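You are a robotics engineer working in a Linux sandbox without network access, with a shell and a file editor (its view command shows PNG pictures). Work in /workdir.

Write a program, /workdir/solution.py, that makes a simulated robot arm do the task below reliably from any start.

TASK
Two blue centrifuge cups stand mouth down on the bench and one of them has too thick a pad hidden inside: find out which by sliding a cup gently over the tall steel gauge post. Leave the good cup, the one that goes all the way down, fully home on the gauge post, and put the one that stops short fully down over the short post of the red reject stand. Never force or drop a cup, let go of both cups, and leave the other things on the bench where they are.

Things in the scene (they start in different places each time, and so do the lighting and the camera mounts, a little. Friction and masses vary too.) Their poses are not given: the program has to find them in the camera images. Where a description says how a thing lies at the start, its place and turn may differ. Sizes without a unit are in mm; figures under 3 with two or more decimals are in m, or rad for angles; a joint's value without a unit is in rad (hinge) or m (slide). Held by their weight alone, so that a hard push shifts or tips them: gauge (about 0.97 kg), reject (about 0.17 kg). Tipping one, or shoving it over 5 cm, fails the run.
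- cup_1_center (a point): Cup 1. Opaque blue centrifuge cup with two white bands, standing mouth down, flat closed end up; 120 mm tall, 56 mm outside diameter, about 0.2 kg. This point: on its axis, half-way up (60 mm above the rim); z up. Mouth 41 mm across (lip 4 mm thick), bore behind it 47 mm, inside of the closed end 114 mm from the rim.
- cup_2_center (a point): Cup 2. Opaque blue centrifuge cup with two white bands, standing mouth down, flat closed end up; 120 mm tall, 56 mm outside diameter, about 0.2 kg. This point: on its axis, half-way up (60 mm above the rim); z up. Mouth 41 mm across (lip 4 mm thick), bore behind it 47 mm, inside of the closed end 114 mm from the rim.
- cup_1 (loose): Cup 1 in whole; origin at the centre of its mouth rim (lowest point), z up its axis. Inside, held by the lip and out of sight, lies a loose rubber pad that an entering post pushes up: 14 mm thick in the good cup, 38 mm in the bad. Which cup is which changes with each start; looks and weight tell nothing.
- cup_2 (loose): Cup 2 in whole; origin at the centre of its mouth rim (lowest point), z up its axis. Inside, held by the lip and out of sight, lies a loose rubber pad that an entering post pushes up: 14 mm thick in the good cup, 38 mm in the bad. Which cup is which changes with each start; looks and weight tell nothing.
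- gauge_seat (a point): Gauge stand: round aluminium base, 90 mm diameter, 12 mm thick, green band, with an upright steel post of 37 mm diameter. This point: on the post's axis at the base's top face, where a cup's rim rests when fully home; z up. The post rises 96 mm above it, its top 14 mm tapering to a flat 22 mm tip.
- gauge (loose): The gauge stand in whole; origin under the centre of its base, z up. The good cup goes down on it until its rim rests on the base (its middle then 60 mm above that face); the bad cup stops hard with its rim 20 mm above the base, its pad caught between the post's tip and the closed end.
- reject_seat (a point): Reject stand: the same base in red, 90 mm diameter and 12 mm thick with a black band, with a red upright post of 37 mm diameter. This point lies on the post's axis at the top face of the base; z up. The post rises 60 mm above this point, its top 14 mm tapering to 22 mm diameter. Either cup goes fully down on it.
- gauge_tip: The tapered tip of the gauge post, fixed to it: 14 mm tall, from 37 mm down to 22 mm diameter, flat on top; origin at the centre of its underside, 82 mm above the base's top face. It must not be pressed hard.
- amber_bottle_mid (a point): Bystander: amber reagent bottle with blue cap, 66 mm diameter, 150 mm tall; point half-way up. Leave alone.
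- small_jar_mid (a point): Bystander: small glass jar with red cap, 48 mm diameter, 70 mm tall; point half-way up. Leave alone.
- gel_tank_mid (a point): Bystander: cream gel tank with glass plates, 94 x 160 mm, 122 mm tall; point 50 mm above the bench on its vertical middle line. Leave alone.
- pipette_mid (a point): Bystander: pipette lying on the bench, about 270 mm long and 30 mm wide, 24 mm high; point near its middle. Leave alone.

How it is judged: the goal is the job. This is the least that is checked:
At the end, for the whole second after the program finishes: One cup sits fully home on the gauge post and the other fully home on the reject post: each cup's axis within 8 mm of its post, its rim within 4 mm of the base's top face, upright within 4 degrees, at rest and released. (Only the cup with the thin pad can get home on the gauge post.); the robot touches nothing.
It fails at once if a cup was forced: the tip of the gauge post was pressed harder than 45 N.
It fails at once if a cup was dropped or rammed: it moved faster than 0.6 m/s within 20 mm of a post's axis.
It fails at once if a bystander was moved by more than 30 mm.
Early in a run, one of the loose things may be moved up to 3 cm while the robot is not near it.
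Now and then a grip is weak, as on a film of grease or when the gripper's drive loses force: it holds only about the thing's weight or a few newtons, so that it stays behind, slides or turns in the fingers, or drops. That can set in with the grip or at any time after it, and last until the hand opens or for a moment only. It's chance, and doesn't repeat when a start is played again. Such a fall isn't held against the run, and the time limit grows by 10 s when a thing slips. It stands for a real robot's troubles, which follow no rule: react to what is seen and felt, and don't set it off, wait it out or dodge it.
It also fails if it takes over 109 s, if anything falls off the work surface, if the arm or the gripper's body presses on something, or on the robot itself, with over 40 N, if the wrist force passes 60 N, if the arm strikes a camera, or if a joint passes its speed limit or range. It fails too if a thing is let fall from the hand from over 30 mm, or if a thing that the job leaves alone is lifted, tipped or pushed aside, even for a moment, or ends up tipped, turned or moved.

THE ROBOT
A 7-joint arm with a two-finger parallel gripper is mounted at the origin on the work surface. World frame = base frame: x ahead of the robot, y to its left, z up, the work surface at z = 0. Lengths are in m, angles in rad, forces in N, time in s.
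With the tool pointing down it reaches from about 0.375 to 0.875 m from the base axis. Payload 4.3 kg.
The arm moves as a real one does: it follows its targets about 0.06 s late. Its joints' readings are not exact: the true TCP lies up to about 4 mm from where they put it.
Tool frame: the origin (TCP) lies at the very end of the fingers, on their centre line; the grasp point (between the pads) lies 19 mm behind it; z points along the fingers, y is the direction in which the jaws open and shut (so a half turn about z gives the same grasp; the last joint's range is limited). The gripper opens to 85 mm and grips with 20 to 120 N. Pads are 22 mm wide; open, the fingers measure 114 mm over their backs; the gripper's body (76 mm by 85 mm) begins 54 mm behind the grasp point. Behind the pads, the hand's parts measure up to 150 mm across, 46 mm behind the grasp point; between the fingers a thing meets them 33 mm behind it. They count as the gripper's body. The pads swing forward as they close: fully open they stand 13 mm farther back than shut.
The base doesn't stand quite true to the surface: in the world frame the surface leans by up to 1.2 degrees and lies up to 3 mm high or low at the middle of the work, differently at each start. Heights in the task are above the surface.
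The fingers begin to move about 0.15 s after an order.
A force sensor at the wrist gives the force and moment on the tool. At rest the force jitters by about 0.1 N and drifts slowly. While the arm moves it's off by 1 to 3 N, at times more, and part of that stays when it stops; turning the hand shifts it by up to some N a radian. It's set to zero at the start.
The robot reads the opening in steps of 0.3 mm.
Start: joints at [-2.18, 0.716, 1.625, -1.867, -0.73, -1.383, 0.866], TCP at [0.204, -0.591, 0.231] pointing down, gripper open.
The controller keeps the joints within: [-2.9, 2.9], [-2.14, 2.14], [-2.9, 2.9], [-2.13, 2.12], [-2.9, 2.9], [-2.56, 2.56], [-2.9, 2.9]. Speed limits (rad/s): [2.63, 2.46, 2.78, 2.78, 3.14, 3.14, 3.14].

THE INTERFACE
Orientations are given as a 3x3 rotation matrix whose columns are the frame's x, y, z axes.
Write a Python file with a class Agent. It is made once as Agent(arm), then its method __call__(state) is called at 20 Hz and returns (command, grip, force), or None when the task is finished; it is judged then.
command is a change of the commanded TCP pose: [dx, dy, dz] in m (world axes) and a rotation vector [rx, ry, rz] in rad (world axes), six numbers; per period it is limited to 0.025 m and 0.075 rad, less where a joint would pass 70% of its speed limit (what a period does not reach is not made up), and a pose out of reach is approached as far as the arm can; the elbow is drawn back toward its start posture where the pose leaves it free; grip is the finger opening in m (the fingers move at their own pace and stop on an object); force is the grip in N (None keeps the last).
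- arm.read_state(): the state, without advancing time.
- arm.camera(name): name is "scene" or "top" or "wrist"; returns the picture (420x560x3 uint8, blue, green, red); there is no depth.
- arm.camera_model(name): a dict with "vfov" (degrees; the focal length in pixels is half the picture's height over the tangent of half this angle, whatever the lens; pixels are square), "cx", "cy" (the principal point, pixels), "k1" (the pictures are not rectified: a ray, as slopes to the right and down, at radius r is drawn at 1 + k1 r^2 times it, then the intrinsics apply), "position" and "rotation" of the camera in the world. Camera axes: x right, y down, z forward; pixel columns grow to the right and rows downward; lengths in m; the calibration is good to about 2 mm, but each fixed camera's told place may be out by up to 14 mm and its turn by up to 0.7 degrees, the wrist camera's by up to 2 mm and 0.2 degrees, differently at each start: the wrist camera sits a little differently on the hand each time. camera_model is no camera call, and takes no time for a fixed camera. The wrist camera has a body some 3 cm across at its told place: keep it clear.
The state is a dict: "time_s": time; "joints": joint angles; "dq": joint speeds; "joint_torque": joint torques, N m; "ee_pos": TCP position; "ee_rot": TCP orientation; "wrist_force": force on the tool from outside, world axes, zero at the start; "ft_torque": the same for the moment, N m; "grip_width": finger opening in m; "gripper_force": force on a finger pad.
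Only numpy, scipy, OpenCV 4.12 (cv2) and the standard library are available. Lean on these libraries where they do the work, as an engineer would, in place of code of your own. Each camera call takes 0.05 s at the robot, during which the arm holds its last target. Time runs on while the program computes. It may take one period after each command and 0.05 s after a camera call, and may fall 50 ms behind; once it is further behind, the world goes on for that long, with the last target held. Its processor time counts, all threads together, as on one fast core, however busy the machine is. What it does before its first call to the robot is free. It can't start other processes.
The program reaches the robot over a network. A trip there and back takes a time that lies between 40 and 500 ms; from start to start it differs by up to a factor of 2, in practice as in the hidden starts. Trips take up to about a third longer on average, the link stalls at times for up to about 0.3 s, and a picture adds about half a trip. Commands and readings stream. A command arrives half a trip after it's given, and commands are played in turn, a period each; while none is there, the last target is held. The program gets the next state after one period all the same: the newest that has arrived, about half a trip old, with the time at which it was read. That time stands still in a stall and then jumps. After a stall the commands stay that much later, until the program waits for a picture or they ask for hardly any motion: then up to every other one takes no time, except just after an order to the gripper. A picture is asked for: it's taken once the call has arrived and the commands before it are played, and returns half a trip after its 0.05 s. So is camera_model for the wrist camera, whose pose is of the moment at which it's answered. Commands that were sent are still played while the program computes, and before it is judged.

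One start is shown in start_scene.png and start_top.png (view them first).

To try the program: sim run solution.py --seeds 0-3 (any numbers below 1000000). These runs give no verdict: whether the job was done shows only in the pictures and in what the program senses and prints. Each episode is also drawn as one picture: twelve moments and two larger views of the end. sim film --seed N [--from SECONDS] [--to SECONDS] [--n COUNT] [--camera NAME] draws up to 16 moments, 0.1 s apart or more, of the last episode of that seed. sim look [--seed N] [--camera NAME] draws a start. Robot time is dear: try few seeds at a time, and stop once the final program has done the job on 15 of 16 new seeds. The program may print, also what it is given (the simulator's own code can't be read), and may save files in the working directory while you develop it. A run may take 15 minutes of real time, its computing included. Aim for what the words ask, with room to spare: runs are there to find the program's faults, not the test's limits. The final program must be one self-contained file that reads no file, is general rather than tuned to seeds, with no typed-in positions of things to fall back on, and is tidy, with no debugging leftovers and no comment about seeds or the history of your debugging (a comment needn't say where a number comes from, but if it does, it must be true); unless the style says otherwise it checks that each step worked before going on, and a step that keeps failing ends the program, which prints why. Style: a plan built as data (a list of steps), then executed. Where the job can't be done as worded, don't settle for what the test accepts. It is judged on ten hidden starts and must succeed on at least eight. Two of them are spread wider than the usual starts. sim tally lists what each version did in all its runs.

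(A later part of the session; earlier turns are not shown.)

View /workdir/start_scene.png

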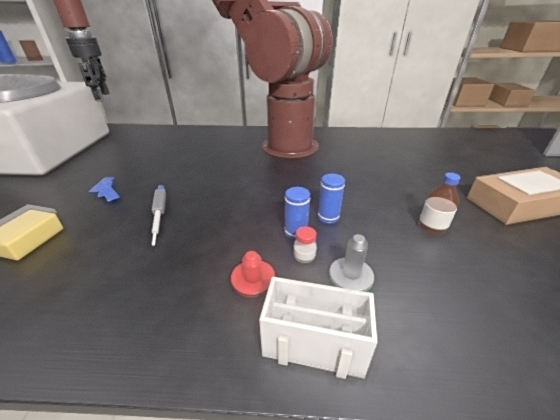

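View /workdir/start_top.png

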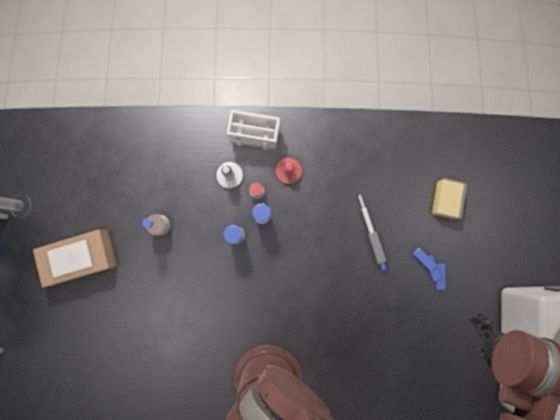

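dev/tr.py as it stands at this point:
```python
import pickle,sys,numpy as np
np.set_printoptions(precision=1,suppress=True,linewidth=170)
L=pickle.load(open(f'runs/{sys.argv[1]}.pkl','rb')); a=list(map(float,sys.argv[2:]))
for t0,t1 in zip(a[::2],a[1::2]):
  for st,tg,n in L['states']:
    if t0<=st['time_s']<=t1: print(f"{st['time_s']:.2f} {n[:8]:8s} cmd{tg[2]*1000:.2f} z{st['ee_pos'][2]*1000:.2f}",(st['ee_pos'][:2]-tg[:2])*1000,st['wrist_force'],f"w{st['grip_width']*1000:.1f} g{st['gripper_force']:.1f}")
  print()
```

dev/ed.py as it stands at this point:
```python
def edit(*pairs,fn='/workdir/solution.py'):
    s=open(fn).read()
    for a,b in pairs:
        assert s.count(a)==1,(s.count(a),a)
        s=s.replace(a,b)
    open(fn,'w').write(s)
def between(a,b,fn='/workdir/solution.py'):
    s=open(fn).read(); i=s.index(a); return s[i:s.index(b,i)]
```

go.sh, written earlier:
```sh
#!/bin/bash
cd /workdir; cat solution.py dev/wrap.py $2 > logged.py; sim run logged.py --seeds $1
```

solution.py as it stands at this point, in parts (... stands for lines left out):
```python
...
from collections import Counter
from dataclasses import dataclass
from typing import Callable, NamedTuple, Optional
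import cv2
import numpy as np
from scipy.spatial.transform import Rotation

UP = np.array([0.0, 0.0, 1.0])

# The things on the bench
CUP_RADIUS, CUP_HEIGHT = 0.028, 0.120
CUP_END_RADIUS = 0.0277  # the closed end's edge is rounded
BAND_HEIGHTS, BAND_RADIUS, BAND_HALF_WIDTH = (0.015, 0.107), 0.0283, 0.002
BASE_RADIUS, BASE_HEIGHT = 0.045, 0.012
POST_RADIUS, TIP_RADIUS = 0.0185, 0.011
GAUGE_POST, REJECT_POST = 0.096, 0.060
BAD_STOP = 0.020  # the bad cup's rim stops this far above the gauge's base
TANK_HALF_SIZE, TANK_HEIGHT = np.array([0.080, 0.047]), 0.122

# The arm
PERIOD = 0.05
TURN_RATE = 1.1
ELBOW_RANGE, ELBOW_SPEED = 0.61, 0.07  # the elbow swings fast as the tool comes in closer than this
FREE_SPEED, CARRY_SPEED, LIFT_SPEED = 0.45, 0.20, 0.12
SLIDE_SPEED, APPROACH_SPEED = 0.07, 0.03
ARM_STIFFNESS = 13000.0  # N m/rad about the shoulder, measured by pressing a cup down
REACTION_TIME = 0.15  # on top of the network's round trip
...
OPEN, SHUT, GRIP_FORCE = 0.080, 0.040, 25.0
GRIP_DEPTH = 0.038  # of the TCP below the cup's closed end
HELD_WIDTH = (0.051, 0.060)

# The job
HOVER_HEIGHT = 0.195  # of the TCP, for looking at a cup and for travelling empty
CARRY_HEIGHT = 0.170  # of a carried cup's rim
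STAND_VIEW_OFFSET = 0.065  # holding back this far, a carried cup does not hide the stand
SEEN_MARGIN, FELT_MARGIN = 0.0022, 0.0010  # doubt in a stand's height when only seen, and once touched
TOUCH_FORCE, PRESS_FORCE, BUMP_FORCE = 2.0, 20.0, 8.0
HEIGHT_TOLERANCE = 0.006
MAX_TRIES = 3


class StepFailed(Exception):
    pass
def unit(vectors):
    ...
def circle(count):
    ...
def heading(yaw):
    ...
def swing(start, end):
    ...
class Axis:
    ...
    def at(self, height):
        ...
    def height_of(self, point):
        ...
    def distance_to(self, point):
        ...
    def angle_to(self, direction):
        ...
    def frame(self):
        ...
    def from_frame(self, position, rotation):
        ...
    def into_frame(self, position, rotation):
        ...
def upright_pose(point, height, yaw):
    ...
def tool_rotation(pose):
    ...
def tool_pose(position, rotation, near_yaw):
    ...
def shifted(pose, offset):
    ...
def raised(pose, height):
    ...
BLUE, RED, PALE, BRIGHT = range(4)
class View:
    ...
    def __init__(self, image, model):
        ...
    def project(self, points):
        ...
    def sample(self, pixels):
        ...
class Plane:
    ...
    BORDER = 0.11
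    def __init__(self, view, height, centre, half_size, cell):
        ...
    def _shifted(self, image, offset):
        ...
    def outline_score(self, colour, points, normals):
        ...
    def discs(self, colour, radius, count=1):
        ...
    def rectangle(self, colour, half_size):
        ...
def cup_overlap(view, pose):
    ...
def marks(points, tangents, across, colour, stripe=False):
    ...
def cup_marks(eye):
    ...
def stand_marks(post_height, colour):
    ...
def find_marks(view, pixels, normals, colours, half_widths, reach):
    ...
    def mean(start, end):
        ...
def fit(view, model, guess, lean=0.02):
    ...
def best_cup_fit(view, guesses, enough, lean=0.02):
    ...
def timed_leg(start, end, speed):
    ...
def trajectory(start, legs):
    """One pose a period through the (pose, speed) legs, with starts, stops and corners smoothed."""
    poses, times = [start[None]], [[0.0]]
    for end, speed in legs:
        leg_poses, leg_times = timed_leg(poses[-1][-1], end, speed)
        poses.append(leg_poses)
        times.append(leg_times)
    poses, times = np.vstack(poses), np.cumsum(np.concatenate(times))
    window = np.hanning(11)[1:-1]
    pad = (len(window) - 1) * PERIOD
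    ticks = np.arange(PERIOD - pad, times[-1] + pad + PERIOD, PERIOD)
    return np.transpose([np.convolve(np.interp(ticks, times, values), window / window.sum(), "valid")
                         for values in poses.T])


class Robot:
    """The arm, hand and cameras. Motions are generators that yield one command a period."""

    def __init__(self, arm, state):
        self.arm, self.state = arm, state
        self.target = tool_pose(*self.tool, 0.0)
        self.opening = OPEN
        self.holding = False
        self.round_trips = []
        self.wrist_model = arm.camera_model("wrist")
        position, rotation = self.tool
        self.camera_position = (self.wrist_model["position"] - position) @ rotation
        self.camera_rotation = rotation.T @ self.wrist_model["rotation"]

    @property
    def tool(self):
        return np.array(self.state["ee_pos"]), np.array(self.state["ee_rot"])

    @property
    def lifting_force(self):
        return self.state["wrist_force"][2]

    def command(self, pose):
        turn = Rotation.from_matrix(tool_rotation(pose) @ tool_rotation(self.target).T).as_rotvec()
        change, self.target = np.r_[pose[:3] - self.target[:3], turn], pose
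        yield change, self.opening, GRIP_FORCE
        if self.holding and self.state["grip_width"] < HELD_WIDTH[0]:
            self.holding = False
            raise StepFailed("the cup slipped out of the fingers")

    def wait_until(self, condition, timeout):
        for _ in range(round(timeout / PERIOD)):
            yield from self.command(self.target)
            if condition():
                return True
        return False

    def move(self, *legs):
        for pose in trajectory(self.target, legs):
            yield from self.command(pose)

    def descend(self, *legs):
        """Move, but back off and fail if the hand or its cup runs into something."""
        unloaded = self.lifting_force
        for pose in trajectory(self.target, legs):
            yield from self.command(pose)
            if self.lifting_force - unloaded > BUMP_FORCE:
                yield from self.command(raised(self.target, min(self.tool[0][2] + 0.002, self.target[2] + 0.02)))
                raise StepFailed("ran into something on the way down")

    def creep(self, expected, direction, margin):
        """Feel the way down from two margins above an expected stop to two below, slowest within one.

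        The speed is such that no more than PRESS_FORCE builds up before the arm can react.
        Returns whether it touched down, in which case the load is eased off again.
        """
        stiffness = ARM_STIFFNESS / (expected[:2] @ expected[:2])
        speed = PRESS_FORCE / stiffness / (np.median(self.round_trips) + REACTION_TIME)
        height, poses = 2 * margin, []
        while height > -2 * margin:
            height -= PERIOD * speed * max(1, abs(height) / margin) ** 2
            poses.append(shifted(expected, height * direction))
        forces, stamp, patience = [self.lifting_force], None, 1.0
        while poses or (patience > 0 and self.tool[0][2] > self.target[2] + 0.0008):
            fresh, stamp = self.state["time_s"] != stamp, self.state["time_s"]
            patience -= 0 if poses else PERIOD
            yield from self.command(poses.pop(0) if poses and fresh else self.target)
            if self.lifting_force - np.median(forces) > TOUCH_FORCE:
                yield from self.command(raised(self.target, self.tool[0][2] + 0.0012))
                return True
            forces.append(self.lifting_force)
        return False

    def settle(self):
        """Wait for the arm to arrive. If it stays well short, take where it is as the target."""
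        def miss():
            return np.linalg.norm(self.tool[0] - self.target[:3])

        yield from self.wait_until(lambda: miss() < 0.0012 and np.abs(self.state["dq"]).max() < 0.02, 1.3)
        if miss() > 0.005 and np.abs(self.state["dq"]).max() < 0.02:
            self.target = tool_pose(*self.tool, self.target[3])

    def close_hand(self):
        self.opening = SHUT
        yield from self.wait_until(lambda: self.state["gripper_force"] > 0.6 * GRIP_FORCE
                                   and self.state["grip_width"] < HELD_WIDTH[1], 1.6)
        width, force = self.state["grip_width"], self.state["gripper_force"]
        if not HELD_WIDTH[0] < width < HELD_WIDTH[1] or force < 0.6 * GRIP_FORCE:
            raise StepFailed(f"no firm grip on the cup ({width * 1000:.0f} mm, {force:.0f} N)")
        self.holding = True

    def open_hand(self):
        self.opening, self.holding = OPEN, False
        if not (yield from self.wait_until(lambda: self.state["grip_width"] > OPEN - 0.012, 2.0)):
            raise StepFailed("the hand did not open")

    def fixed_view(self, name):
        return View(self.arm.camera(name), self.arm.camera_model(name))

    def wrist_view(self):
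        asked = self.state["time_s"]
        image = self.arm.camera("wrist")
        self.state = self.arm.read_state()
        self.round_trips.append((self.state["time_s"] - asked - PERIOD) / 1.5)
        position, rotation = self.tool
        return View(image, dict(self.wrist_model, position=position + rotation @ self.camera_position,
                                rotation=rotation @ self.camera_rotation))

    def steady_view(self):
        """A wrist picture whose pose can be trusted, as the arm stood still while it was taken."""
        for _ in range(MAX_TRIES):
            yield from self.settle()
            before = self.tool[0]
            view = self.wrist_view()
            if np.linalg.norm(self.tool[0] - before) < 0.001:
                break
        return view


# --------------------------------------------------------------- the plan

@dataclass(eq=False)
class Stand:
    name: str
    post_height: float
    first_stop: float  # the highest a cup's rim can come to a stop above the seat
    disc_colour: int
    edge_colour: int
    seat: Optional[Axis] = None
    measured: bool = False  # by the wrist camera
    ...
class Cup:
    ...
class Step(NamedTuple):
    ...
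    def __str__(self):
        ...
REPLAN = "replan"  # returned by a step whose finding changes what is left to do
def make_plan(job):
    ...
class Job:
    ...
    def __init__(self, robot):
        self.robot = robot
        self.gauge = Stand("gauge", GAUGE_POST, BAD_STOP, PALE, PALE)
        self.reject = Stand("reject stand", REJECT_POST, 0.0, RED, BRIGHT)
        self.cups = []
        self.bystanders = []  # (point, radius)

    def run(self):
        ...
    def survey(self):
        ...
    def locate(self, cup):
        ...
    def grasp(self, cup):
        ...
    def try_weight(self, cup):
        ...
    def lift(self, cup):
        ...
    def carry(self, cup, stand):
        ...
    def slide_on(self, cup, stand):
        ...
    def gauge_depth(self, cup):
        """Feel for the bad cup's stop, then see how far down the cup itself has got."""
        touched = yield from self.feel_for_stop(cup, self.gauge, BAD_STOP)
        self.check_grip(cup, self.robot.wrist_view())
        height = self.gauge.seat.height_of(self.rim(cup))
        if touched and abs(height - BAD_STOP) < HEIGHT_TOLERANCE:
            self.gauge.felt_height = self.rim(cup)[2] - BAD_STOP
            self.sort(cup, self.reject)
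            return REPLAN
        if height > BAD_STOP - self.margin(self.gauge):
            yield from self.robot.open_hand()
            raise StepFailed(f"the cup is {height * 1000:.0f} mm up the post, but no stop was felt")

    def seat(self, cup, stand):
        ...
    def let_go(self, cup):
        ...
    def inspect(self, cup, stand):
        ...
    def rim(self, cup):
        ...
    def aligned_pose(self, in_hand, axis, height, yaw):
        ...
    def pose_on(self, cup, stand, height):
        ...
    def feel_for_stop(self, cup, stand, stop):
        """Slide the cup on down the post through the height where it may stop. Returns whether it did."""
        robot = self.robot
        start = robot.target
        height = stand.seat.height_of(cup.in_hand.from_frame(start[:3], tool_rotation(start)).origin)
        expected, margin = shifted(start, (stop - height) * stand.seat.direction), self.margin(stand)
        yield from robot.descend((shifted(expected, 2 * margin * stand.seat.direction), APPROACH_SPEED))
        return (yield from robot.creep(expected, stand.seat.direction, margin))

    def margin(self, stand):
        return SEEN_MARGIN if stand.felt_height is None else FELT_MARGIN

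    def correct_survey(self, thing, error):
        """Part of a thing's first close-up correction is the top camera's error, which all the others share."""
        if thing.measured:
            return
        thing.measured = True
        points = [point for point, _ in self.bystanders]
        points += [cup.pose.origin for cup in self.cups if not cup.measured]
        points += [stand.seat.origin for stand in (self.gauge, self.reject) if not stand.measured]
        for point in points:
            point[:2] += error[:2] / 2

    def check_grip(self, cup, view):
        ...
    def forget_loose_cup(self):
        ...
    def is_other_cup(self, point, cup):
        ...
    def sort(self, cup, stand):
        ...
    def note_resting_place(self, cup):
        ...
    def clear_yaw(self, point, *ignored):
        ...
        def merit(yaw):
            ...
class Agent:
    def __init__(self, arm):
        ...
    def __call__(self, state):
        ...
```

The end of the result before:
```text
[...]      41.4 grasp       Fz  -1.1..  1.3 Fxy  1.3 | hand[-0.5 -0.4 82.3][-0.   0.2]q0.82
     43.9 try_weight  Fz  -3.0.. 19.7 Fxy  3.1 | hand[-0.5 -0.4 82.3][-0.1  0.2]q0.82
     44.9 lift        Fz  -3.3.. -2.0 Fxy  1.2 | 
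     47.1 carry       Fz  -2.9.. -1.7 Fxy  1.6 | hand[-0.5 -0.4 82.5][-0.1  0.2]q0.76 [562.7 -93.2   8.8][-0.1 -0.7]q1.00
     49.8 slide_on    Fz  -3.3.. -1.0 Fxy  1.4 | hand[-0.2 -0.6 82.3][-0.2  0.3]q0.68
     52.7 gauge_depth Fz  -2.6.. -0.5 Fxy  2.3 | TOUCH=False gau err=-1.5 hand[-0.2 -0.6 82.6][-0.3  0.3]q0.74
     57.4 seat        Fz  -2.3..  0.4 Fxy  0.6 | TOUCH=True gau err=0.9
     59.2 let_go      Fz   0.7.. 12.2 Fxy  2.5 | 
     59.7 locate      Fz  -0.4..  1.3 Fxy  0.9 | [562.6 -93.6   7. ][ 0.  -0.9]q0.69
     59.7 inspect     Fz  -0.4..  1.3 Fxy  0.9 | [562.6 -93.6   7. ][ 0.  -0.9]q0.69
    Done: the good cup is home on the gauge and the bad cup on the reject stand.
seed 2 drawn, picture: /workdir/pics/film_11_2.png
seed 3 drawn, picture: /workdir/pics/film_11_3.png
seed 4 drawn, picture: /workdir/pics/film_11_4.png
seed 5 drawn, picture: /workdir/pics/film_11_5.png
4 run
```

```bash
cd /workdir/dev; python3 tr.py 8489807283 23.2 24.3 30.8 31.6; cat > t5.py <<'E'
import sys; sys.path.insert(0,'/workdir')
import solution as S, pickle
from solution import *
np.set_printoptions(precision=1,suppress=True,linewidth=170)
G={'8115190681':(726.2,47.5,15-1.15),'8120830471':(676,-108,None),'8487847059':(516.9,169.5,13.1-1.9),'8488335613':(509.8,-89.8,6.6-.3),'8489807283':(704.4,75.7,11.6-2.6),'8491786507':(563.3,-93.1,7.9-1.9)}
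out=[]
for r,(x,y,z) in G.items():
    L=pickle.load(open(f'runs/{r}.pkl','rb'))
    for tag,im,m,st in L['shots']:
        if tag!='carry': continue
        row=[]
        for gam in (1,1.5,2.2,3):
            v=View(im,m); v.colours[...,PALE]=255*(v.colours[...,PALE]/255)**gam
            p,q=fit(v,lambda e:stand_marks(.096,PALE),Axis(np.array([x,y,10])/1000,UP))
            if z is None: z=p.origin[2]*1000+.7
            row.append(z-p.origin[2]*1000)
        if q>.6:
            u=v.project(p.origin+.045*circle(4)).astype(int); print(r,np.array(row),round(q,2),np.median(v.sample(v.project(p.origin+.04*circle(40))[None])[0,:,BRIGHT]))
            out.append(cv2.resize(im[u[0,1]-15:u[0,1]+15,u[0,0]-15:u[0,0]+15],(300,300),interpolation=cv2.INTER_NEAREST))
cv2.imwrite('../m1.png',np.vstack([np.hstack(out[:5]),np.hstack(out[5:10])]))
E
python3 t5.py
```

```text
23.20 seat     cmd91.84 z92.81 [-0.1 -0.1] [ 0.4 -0.  -1.7] w54.9 g27.1
23.24 seat     cmd91.71 z92.68 [-0.1 -0.1] [ 0.4 -0.1 -1.5] w54.9 g27.1
23.29 seat     cmd91.58 z92.53 [-0.1 -0.1] [ 0.2  0.2 -1.5] w54.9 g27.1
23.35 seat     cmd91.43 z92.38 [-0.1 -0.1] [ 0.3  0.  -1.6] w54.9 g27.1
23.39 seat     cmd91.25 z92.32 [-0.1 -0.1] [ 0.3 -0.3 -1.7] w54.9 g27.1
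23.45 seat     cmd91.06 z92.20 [-0.  -0.1] [ 0.2 -0.3 -1.5] w54.9 g27.1
23.49 seat     cmd90.83 z92.12 [ 0.  -0.1] [ 0.2 -0.  -1.7] w54.9 g27.1
23.55 seat     cmd90.57 z92.03 [0.2 0.2] [ 0.3 -0.4 -1.4] w54.9 g27.1
23.59 seat     cmd90.27 z91.96 [0.3 0.2] [ 0.2 -0.4 -1.4] w54.9 g27.1
23.65 seat     cmd89.91 z91.86 [0.3 0.1] [ 0.1 -0.4 -1.8] w54.9 g27.1
23.70 seat     cmd89.48 z91.76 [0.3 0.1] [ 0.3  0.  -1.6] w54.9 g27.1
23.75 seat     cmd92.76 z91.56 [ 0.4 -0.1] [0.  0.2 1.1] w54.9 g27.4
23.80 let_go   cmd92.76 z91.42 [ 0.5 -0.2] [-3.  -1.2 18.5] w54.9 g28.5
23.85 let_go   cmd92.76 z91.40 [ 0.6 -0.1] [-4.8 -0.9 23.5] w54.9 g29.0
23.90 let_go   cmd92.76 z91.39 [ 0.7 -0.2] [-6.   0.1 26.8] w54.9 g29.3
23.95 let_go   cmd92.76 z91.32 [ 0.7 -0.2] [-7.7  0.2 37.3] w54.9 g30.1
24.00 let_go   cmd92.76 z91.34 [ 0.7 -0.2] [-7.2  0.4 35.6] w54.9 g30.0
24.04 let_go   cmd92.76 z91.40 [ 0.7 -0.3] [-6.   1.1 29. ] w54.9 g29.5
24.09 let_go   cmd92.76 z91.36 [ 0.7 -0.3] [-6.6  1.  29. ] w54.9 g29.4
24.14 let_go   cmd92.76 z91.20 [ 0.6 -0.3] [-0.2  0.1 -0.5] w57.6 g0.0
24.20 let_go   cmd92.76 z91.22 [ 0.6 -0.3] [ 0.1 -0.1 -0.1] w65.6 g0.0
24.25 locate   cmd92.76 z91.26 [ 0.6 -0.3] [ 0.3 -0.1  0.2] w72.8 g0.0
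24.30 locate   cmd92.88 z91.28 [ 0.6 -0.3] [0.1 0.2 0.6] w79.0 g0.0

30.80 grasp    cmd79.53 z78.56 [-0.6 -0.3] [0.5 0.2 0. ] w79.9 g0.0
30.84 grasp    cmd79.53 z78.56 [-0.7 -0.3] [0.6 0.1 0.2] w79.9 g0.0
30.89 grasp    cmd79.53 z78.57 [-0.7 -0.3] [ 0.4  0.3 -0.2] w79.9 g0.0
30.95 grasp    cmd79.53 z78.54 [-0.7 -0.3] [0.7 0.4 0.1] w79.9 g0.0
31.00 grasp    cmd79.53 z78.60 [-0.7 -0.3] [ 0.3  0.1 -0.3] w76.6 g0.0
31.05 grasp    cmd79.53 z78.55 [-0.7 -0.4] [ 0.7 -0.  -0.2] w69.8 g0.0
31.09 grasp    cmd79.53 z78.57 [-0.6 -0.3] [ 0.4  0.2 -0.2] w63.9 g0.0
31.15 try_weig cmd79.58 z78.66 [-0.4 -0.4] [-2.4 -1.8 23.6] w56.1 g23.8
31.50 try_weig cmd79.80 z78.80 [-0.2 -0.3] [-0.5 -1.3  5.3] w55.8 g25.4
31.55 try_weig cmd80.34 z78.79 [-0.2 -0.3] [-0.7 -1.4  5.1] w55.8 g25.4
31.60 try_weig cmd81.34 z78.81 [-0.3 -0.3] [-0.4 -1.1  5.3] w55.8 g25.4

8115190681 [-1.3 -0.4  0.7  1.6] 0.98 217.14062
8115190681 [-1.2 -0.4  0.7  1.6] 0.97 216.8125
8120830471 [0.7 1.6 2.6 3.5] 0.75 207.44043
8120830471 [1.  1.6 2.4 3. ] 0.96 209.91406
8120830471 [0.8 1.4 2.2 3. ] 0.98 202.44824
8487847059 [-2.  -1.1 -0.1  0.6] 0.99 173.84814
8488335613 [-0.3  0.9  2.   3. ] 0.99 204.23926
8488335613 [-0.8  0.1  1.4  2.2] 0.99 204.20508
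8489807283 [-2.6 -2.  -1.2 -0.3] 1.0 232.45996
8491786507 [-2.  -1.2 -0.4  0.6] 0.91 222.27783
8491786507 [-1.8 -1.1 -0.   0.7] 0.91 220.98828
8491786507 [-2.8 -1.8 -0.8  0.1] 1.0 217.93555
```

```bash
cd /workdir/dev; python3 - <<'E'
from ed import *
edit(
("SEEN_MARGIN, FELT_MARGIN = 0.0022, 0.0010  # doubt in a stand's height when only seen, and once touched\n",
 "GAUGE_DOUBT, REJECT_DOUBT, FELT_DOUBT = 0.0028, 0.0020, 0.0010  # in a seat's height as seen, and once touched\n"),
("BASE_RADIUS, BASE_HEIGHT = 0.045, 0.012\n","BASE_RADIUS, BASE_HEIGHT = 0.0451, 0.012  # a bright base looks slightly wider than it is\n"),
("    edge_colour: int\n","    edge_colour: int\n    doubt: float  # how far out the seat's height may be\n"),
("BAD_STOP, PALE, PALE)","BAD_STOP, PALE, PALE, GAUGE_DOUBT)"),
("0.0, RED, BRIGHT)","0.0, RED, BRIGHT, REJECT_DOUBT)"),
("BAD_STOP - self.margin(self.gauge)","BAD_STOP - self.gauge.doubt"),
("            self.gauge.felt_height = self.rim(cup)[2] - BAD_STOP\n","            self.gauge.felt_height, self.gauge.doubt = self.rim(cup)[2] - BAD_STOP, FELT_DOUBT\n"),
(between("        expected, margin = shifted","    def correct_survey"),
'''        expected = shifted(start, (stop - height) * stand.seat.direction)
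        yield from robot.descend((shifted(expected, 2 * stand.doubt * stand.seat.direction), APPROACH_SPEED))
        return (yield from robot.creep(expected, stand.seat.direction, stand.doubt))

'''),
('''        self.opening = SHUT
''','''        for self.opening in np.linspace(HELD_WIDTH[1] + 0.004, HELD_WIDTH[0], 8):  # meet the cup softly
            yield from self.command(self.target)
        self.opening = SHUT
'''),
)
E
cat > inj.py <<'E'
_I={}
def INJECT(s,st,c):
    step,nth,delay,dur=PLANS[0]
    ev=[e for e in LOG['events'] if e[2]==step]
    if len(ev)>=nth:
        k=len(LOG['states'])-ev[nth-1][1]-delay
        if k==0: print('INJECT at',st['time_s'])
        if 0<=k<dur: return c[0],0.0585,c[2]
    return c
E
(cat inj.py; echo "PLANS=[('carry',1,18,8)]") > i1.py; ./go.sh 6-8 dev/i1.py
```

```text
seed 6: ran (18.82 s, 0.09 s of it while the program computed)
  peaks (forces smoothed over 0.04 s; joint_speed as a share of its limit): {'wrist_N': 6.68, 'joint_speed': 0.49}
  printed:
      0.0 survey      Fz   0.0..  0.0 Fxy  0.0 | 
      0.1 locate      Fz  -1.7..  1.4 Fxy  2.0 | [ 503.5 -109.7    1.6][ 0.7 -0.2]q0.97
    /workdir/dev/runs/8783170742.pkl
      4.1 grasp       Fz  -0.6..  1.4 Fxy  2.1 | hand[-0.6 -0.1 81.8][-0.1  0.2]q0.87
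      6.6 try_weight  Fz  -2.4.. 13.1 Fxy  3.2 | hand[-0.5 -0.1 81.7][-0.1  0.2]q0.86
      7.6 lift        Fz  -2.8.. -1.4 Fxy  1.1 | 
    INJECT at 10.625
      9.7 carry       Fz  -2.8..  0.7 Fxy  1.5 | 
    11.4 s: carry(first cup, gauge) failed: the cup slipped out of the fingers
     11.4 locate      Fz  -1.3..  1.7 Fxy  2.4 | [588.9  99.1 -33.8][0. 0.]q0.09 [572.6 135.6  -7.3][0.1 0.1]q0.12
    14.2 s: locate(first cup) failed: the cup is not to be seen where it was expected
     14.2 locate      Fz  -0.2..  0.7 Fxy  0.5 | [590.7  99.9 -24.6][0.1 0.2]q0.13 [572.4 135.4  -7.3][0.3 0.2]q0.12
    16.3 s: locate(first cup) failed: the cup is not to be seen where it was expected
     16.3 locate      Fz  -0.0..  0.4 Fxy  0.6 | [588.7 100.1 -31.6][0.1 0.2]q0.10 [574.2 135.9  -5.3][-0.2 -0.3]q0.11
    17.4 s: locate(first cup) failed: the cup is not to be seen where it was expected
    Giving up: locate(first cup) failed 3 times, last because: the cup is not to be seen where it was expected
seed 7: ran (17.16 s, 0.1 s of it while the program computed)
  peaks (forces smoothed over 0.04 s; joint_speed as a share of its limit): {'wrist_N': 12.39, 'joint_speed': 0.34}
  printed:
      0.0 survey      Fz   0.0..  0.0 Fxy  0.0 | 
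      0.1 locate      Fz  -1.3..  1.1 Fxy  3.0 | [ 572.2 -109.    -3.2][-0.5 -0.6]q0.97
    /workdir/dev/runs/8783655366.pkl
      3.9 grasp       Fz  -0.8..  6.8 Fxy  2.6 | hand[ 0.7 -1.2 81.2][-0.2  0.1]q0.86
      6.3 try_weight  Fz  -2.4.. 11.6 Fxy  4.1 | hand[ 0.6 -1.3 81.2][-0.1  0.2]q0.86
      7.3 lift        Fz  -3.4.. -1.6 Fxy  1.0 | 
    INJECT at 10.3583
      9.5 carry       Fz  -2.8..  0.2 Fxy  1.3 | 
    11.2 s: carry(first cup, gauge) failed: the cup slipped out of the fingers
     11.2 locate      Fz  -2.0..  1.5 Fxy  0.8 | [ 549.8 -211.2   -1.4][ 1.8 -0.6]q0.15 [ 620.4 -225.5   16.6][-0.  0.]q0.15
    14.2 s: locate(first cup) failed: the cup is not to be seen where it was expected
     14.2 locate      Fz  -0.4..  0.1 Fxy  0.5 | [ 533.5 -221.5   -0.8][-0.3  0. ]q0.11 [ 575.5 -221.8  -15.5][-1.7  0.2]q0.08
    15.0 s: locate(first cup) failed: the cup is not to be seen where it was expected
     15.0 locate      Fz  -0.5..  0.0 Fxy  0.6 | [ 551.4 -212.1   -3.1][ 0.8 -0.3]q0.13 [ 621.1 -225.2   16.9][-0.2  0. ]q0.12
    15.8 s: locate(first cup) failed: the cup is not to be seen where it was expected
    Giving up: locate(first cup) failed 3 times, last because: the cup is not to be seen where it was expected
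seed 8: ran (16.73 s, 0.08 s of it while the program computed)
  peaks (forces smoothed over 0.04 s; joint_speed as a share of its limit): {'wrist_N': 14.61, 'joint_speed': 0.48}
  printed:
      0.0 survey      Fz   0.0..  0.0 Fxy  0.0 | 
      0.1 locate      Fz  -1.4..  0.7 Fxy  2.7 | [468.3 -96.1  -3.2][0.3 0.4]q0.97
    /workdir/dev/runs/8783308311.pkl
      4.0 grasp       Fz  -0.9..  2.4 Fxy  3.0 | hand[-0.5 -1.3 80.9][0.1 0.1]q0.83
      6.4 try_weight  Fz  -3.1.. 22.9 Fxy  3.2 | hand[-0.3 -1.4 80.9][-0.   0.1]q0.84
      7.3 lift        Fz  -3.5.. -1.6 Fxy  1.3 | 
    INJECT at 10.425
      9.5 carry       Fz  -3.2..  0.0 Fxy  1.5 | 
    11.2 s: carry(first cup, gauge) failed: the cup slipped out of the fingers
     11.2 locate      Fz  -1.0..  1.1 Fxy  2.0 | [502.9  85.4 -39.7][ 0.3 -0.5]q0.14 [571.8 106.1  83. ][ 0. -0.]q0.12
    13.8 s: locate(first cup) failed: the cup is not to be seen where it was expected
     13.8 locate      Fz  -0.3..  0.1 Fxy  0.7 | [504.6  85.7 -22.2][ 0.3 -0.2]q0.17 [546.1 105.5 -17. ][0. 0.]q0.08
    14.6 s: locate(first cup) failed: the cup is not to be seen where it was expected
     14.6 locate      Fz  -0.4..  0.0 Fxy  0.4 | [504.7  85.1 -25.5][ 0.7 -0.6]q0.15 [545.2 105.5 -20.6][-0.  0.]q0.08
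    15.4 s: locate(first cup) failed: the cup is not to be seen where it was expected
    Giving up: locate(first cup) failed 3 times, last because: the cup is not to be seen where it was expected
seed 6 drawn, picture: /workdir/pics/film_14_6.png
seed 7 drawn, picture: /workdir/pics/film_14_7.png
seed 8 drawn, picture: /workdir/pics/film_14_8.png
3 run
```

```bash
cd /workdir; python3 -c "
import cv2,numpy as np
cv2.imwrite('m1.png',np.vstack([cv2.imread(f'pics/film_14_{k}.png')[450:] for k in (6,7,8)]))"; sim film --seed 8 --from 10.4 --to 12 --n 16
```

View /workdir/m1.png

```text
picture: /workdir/pics/part_0_8.png
```

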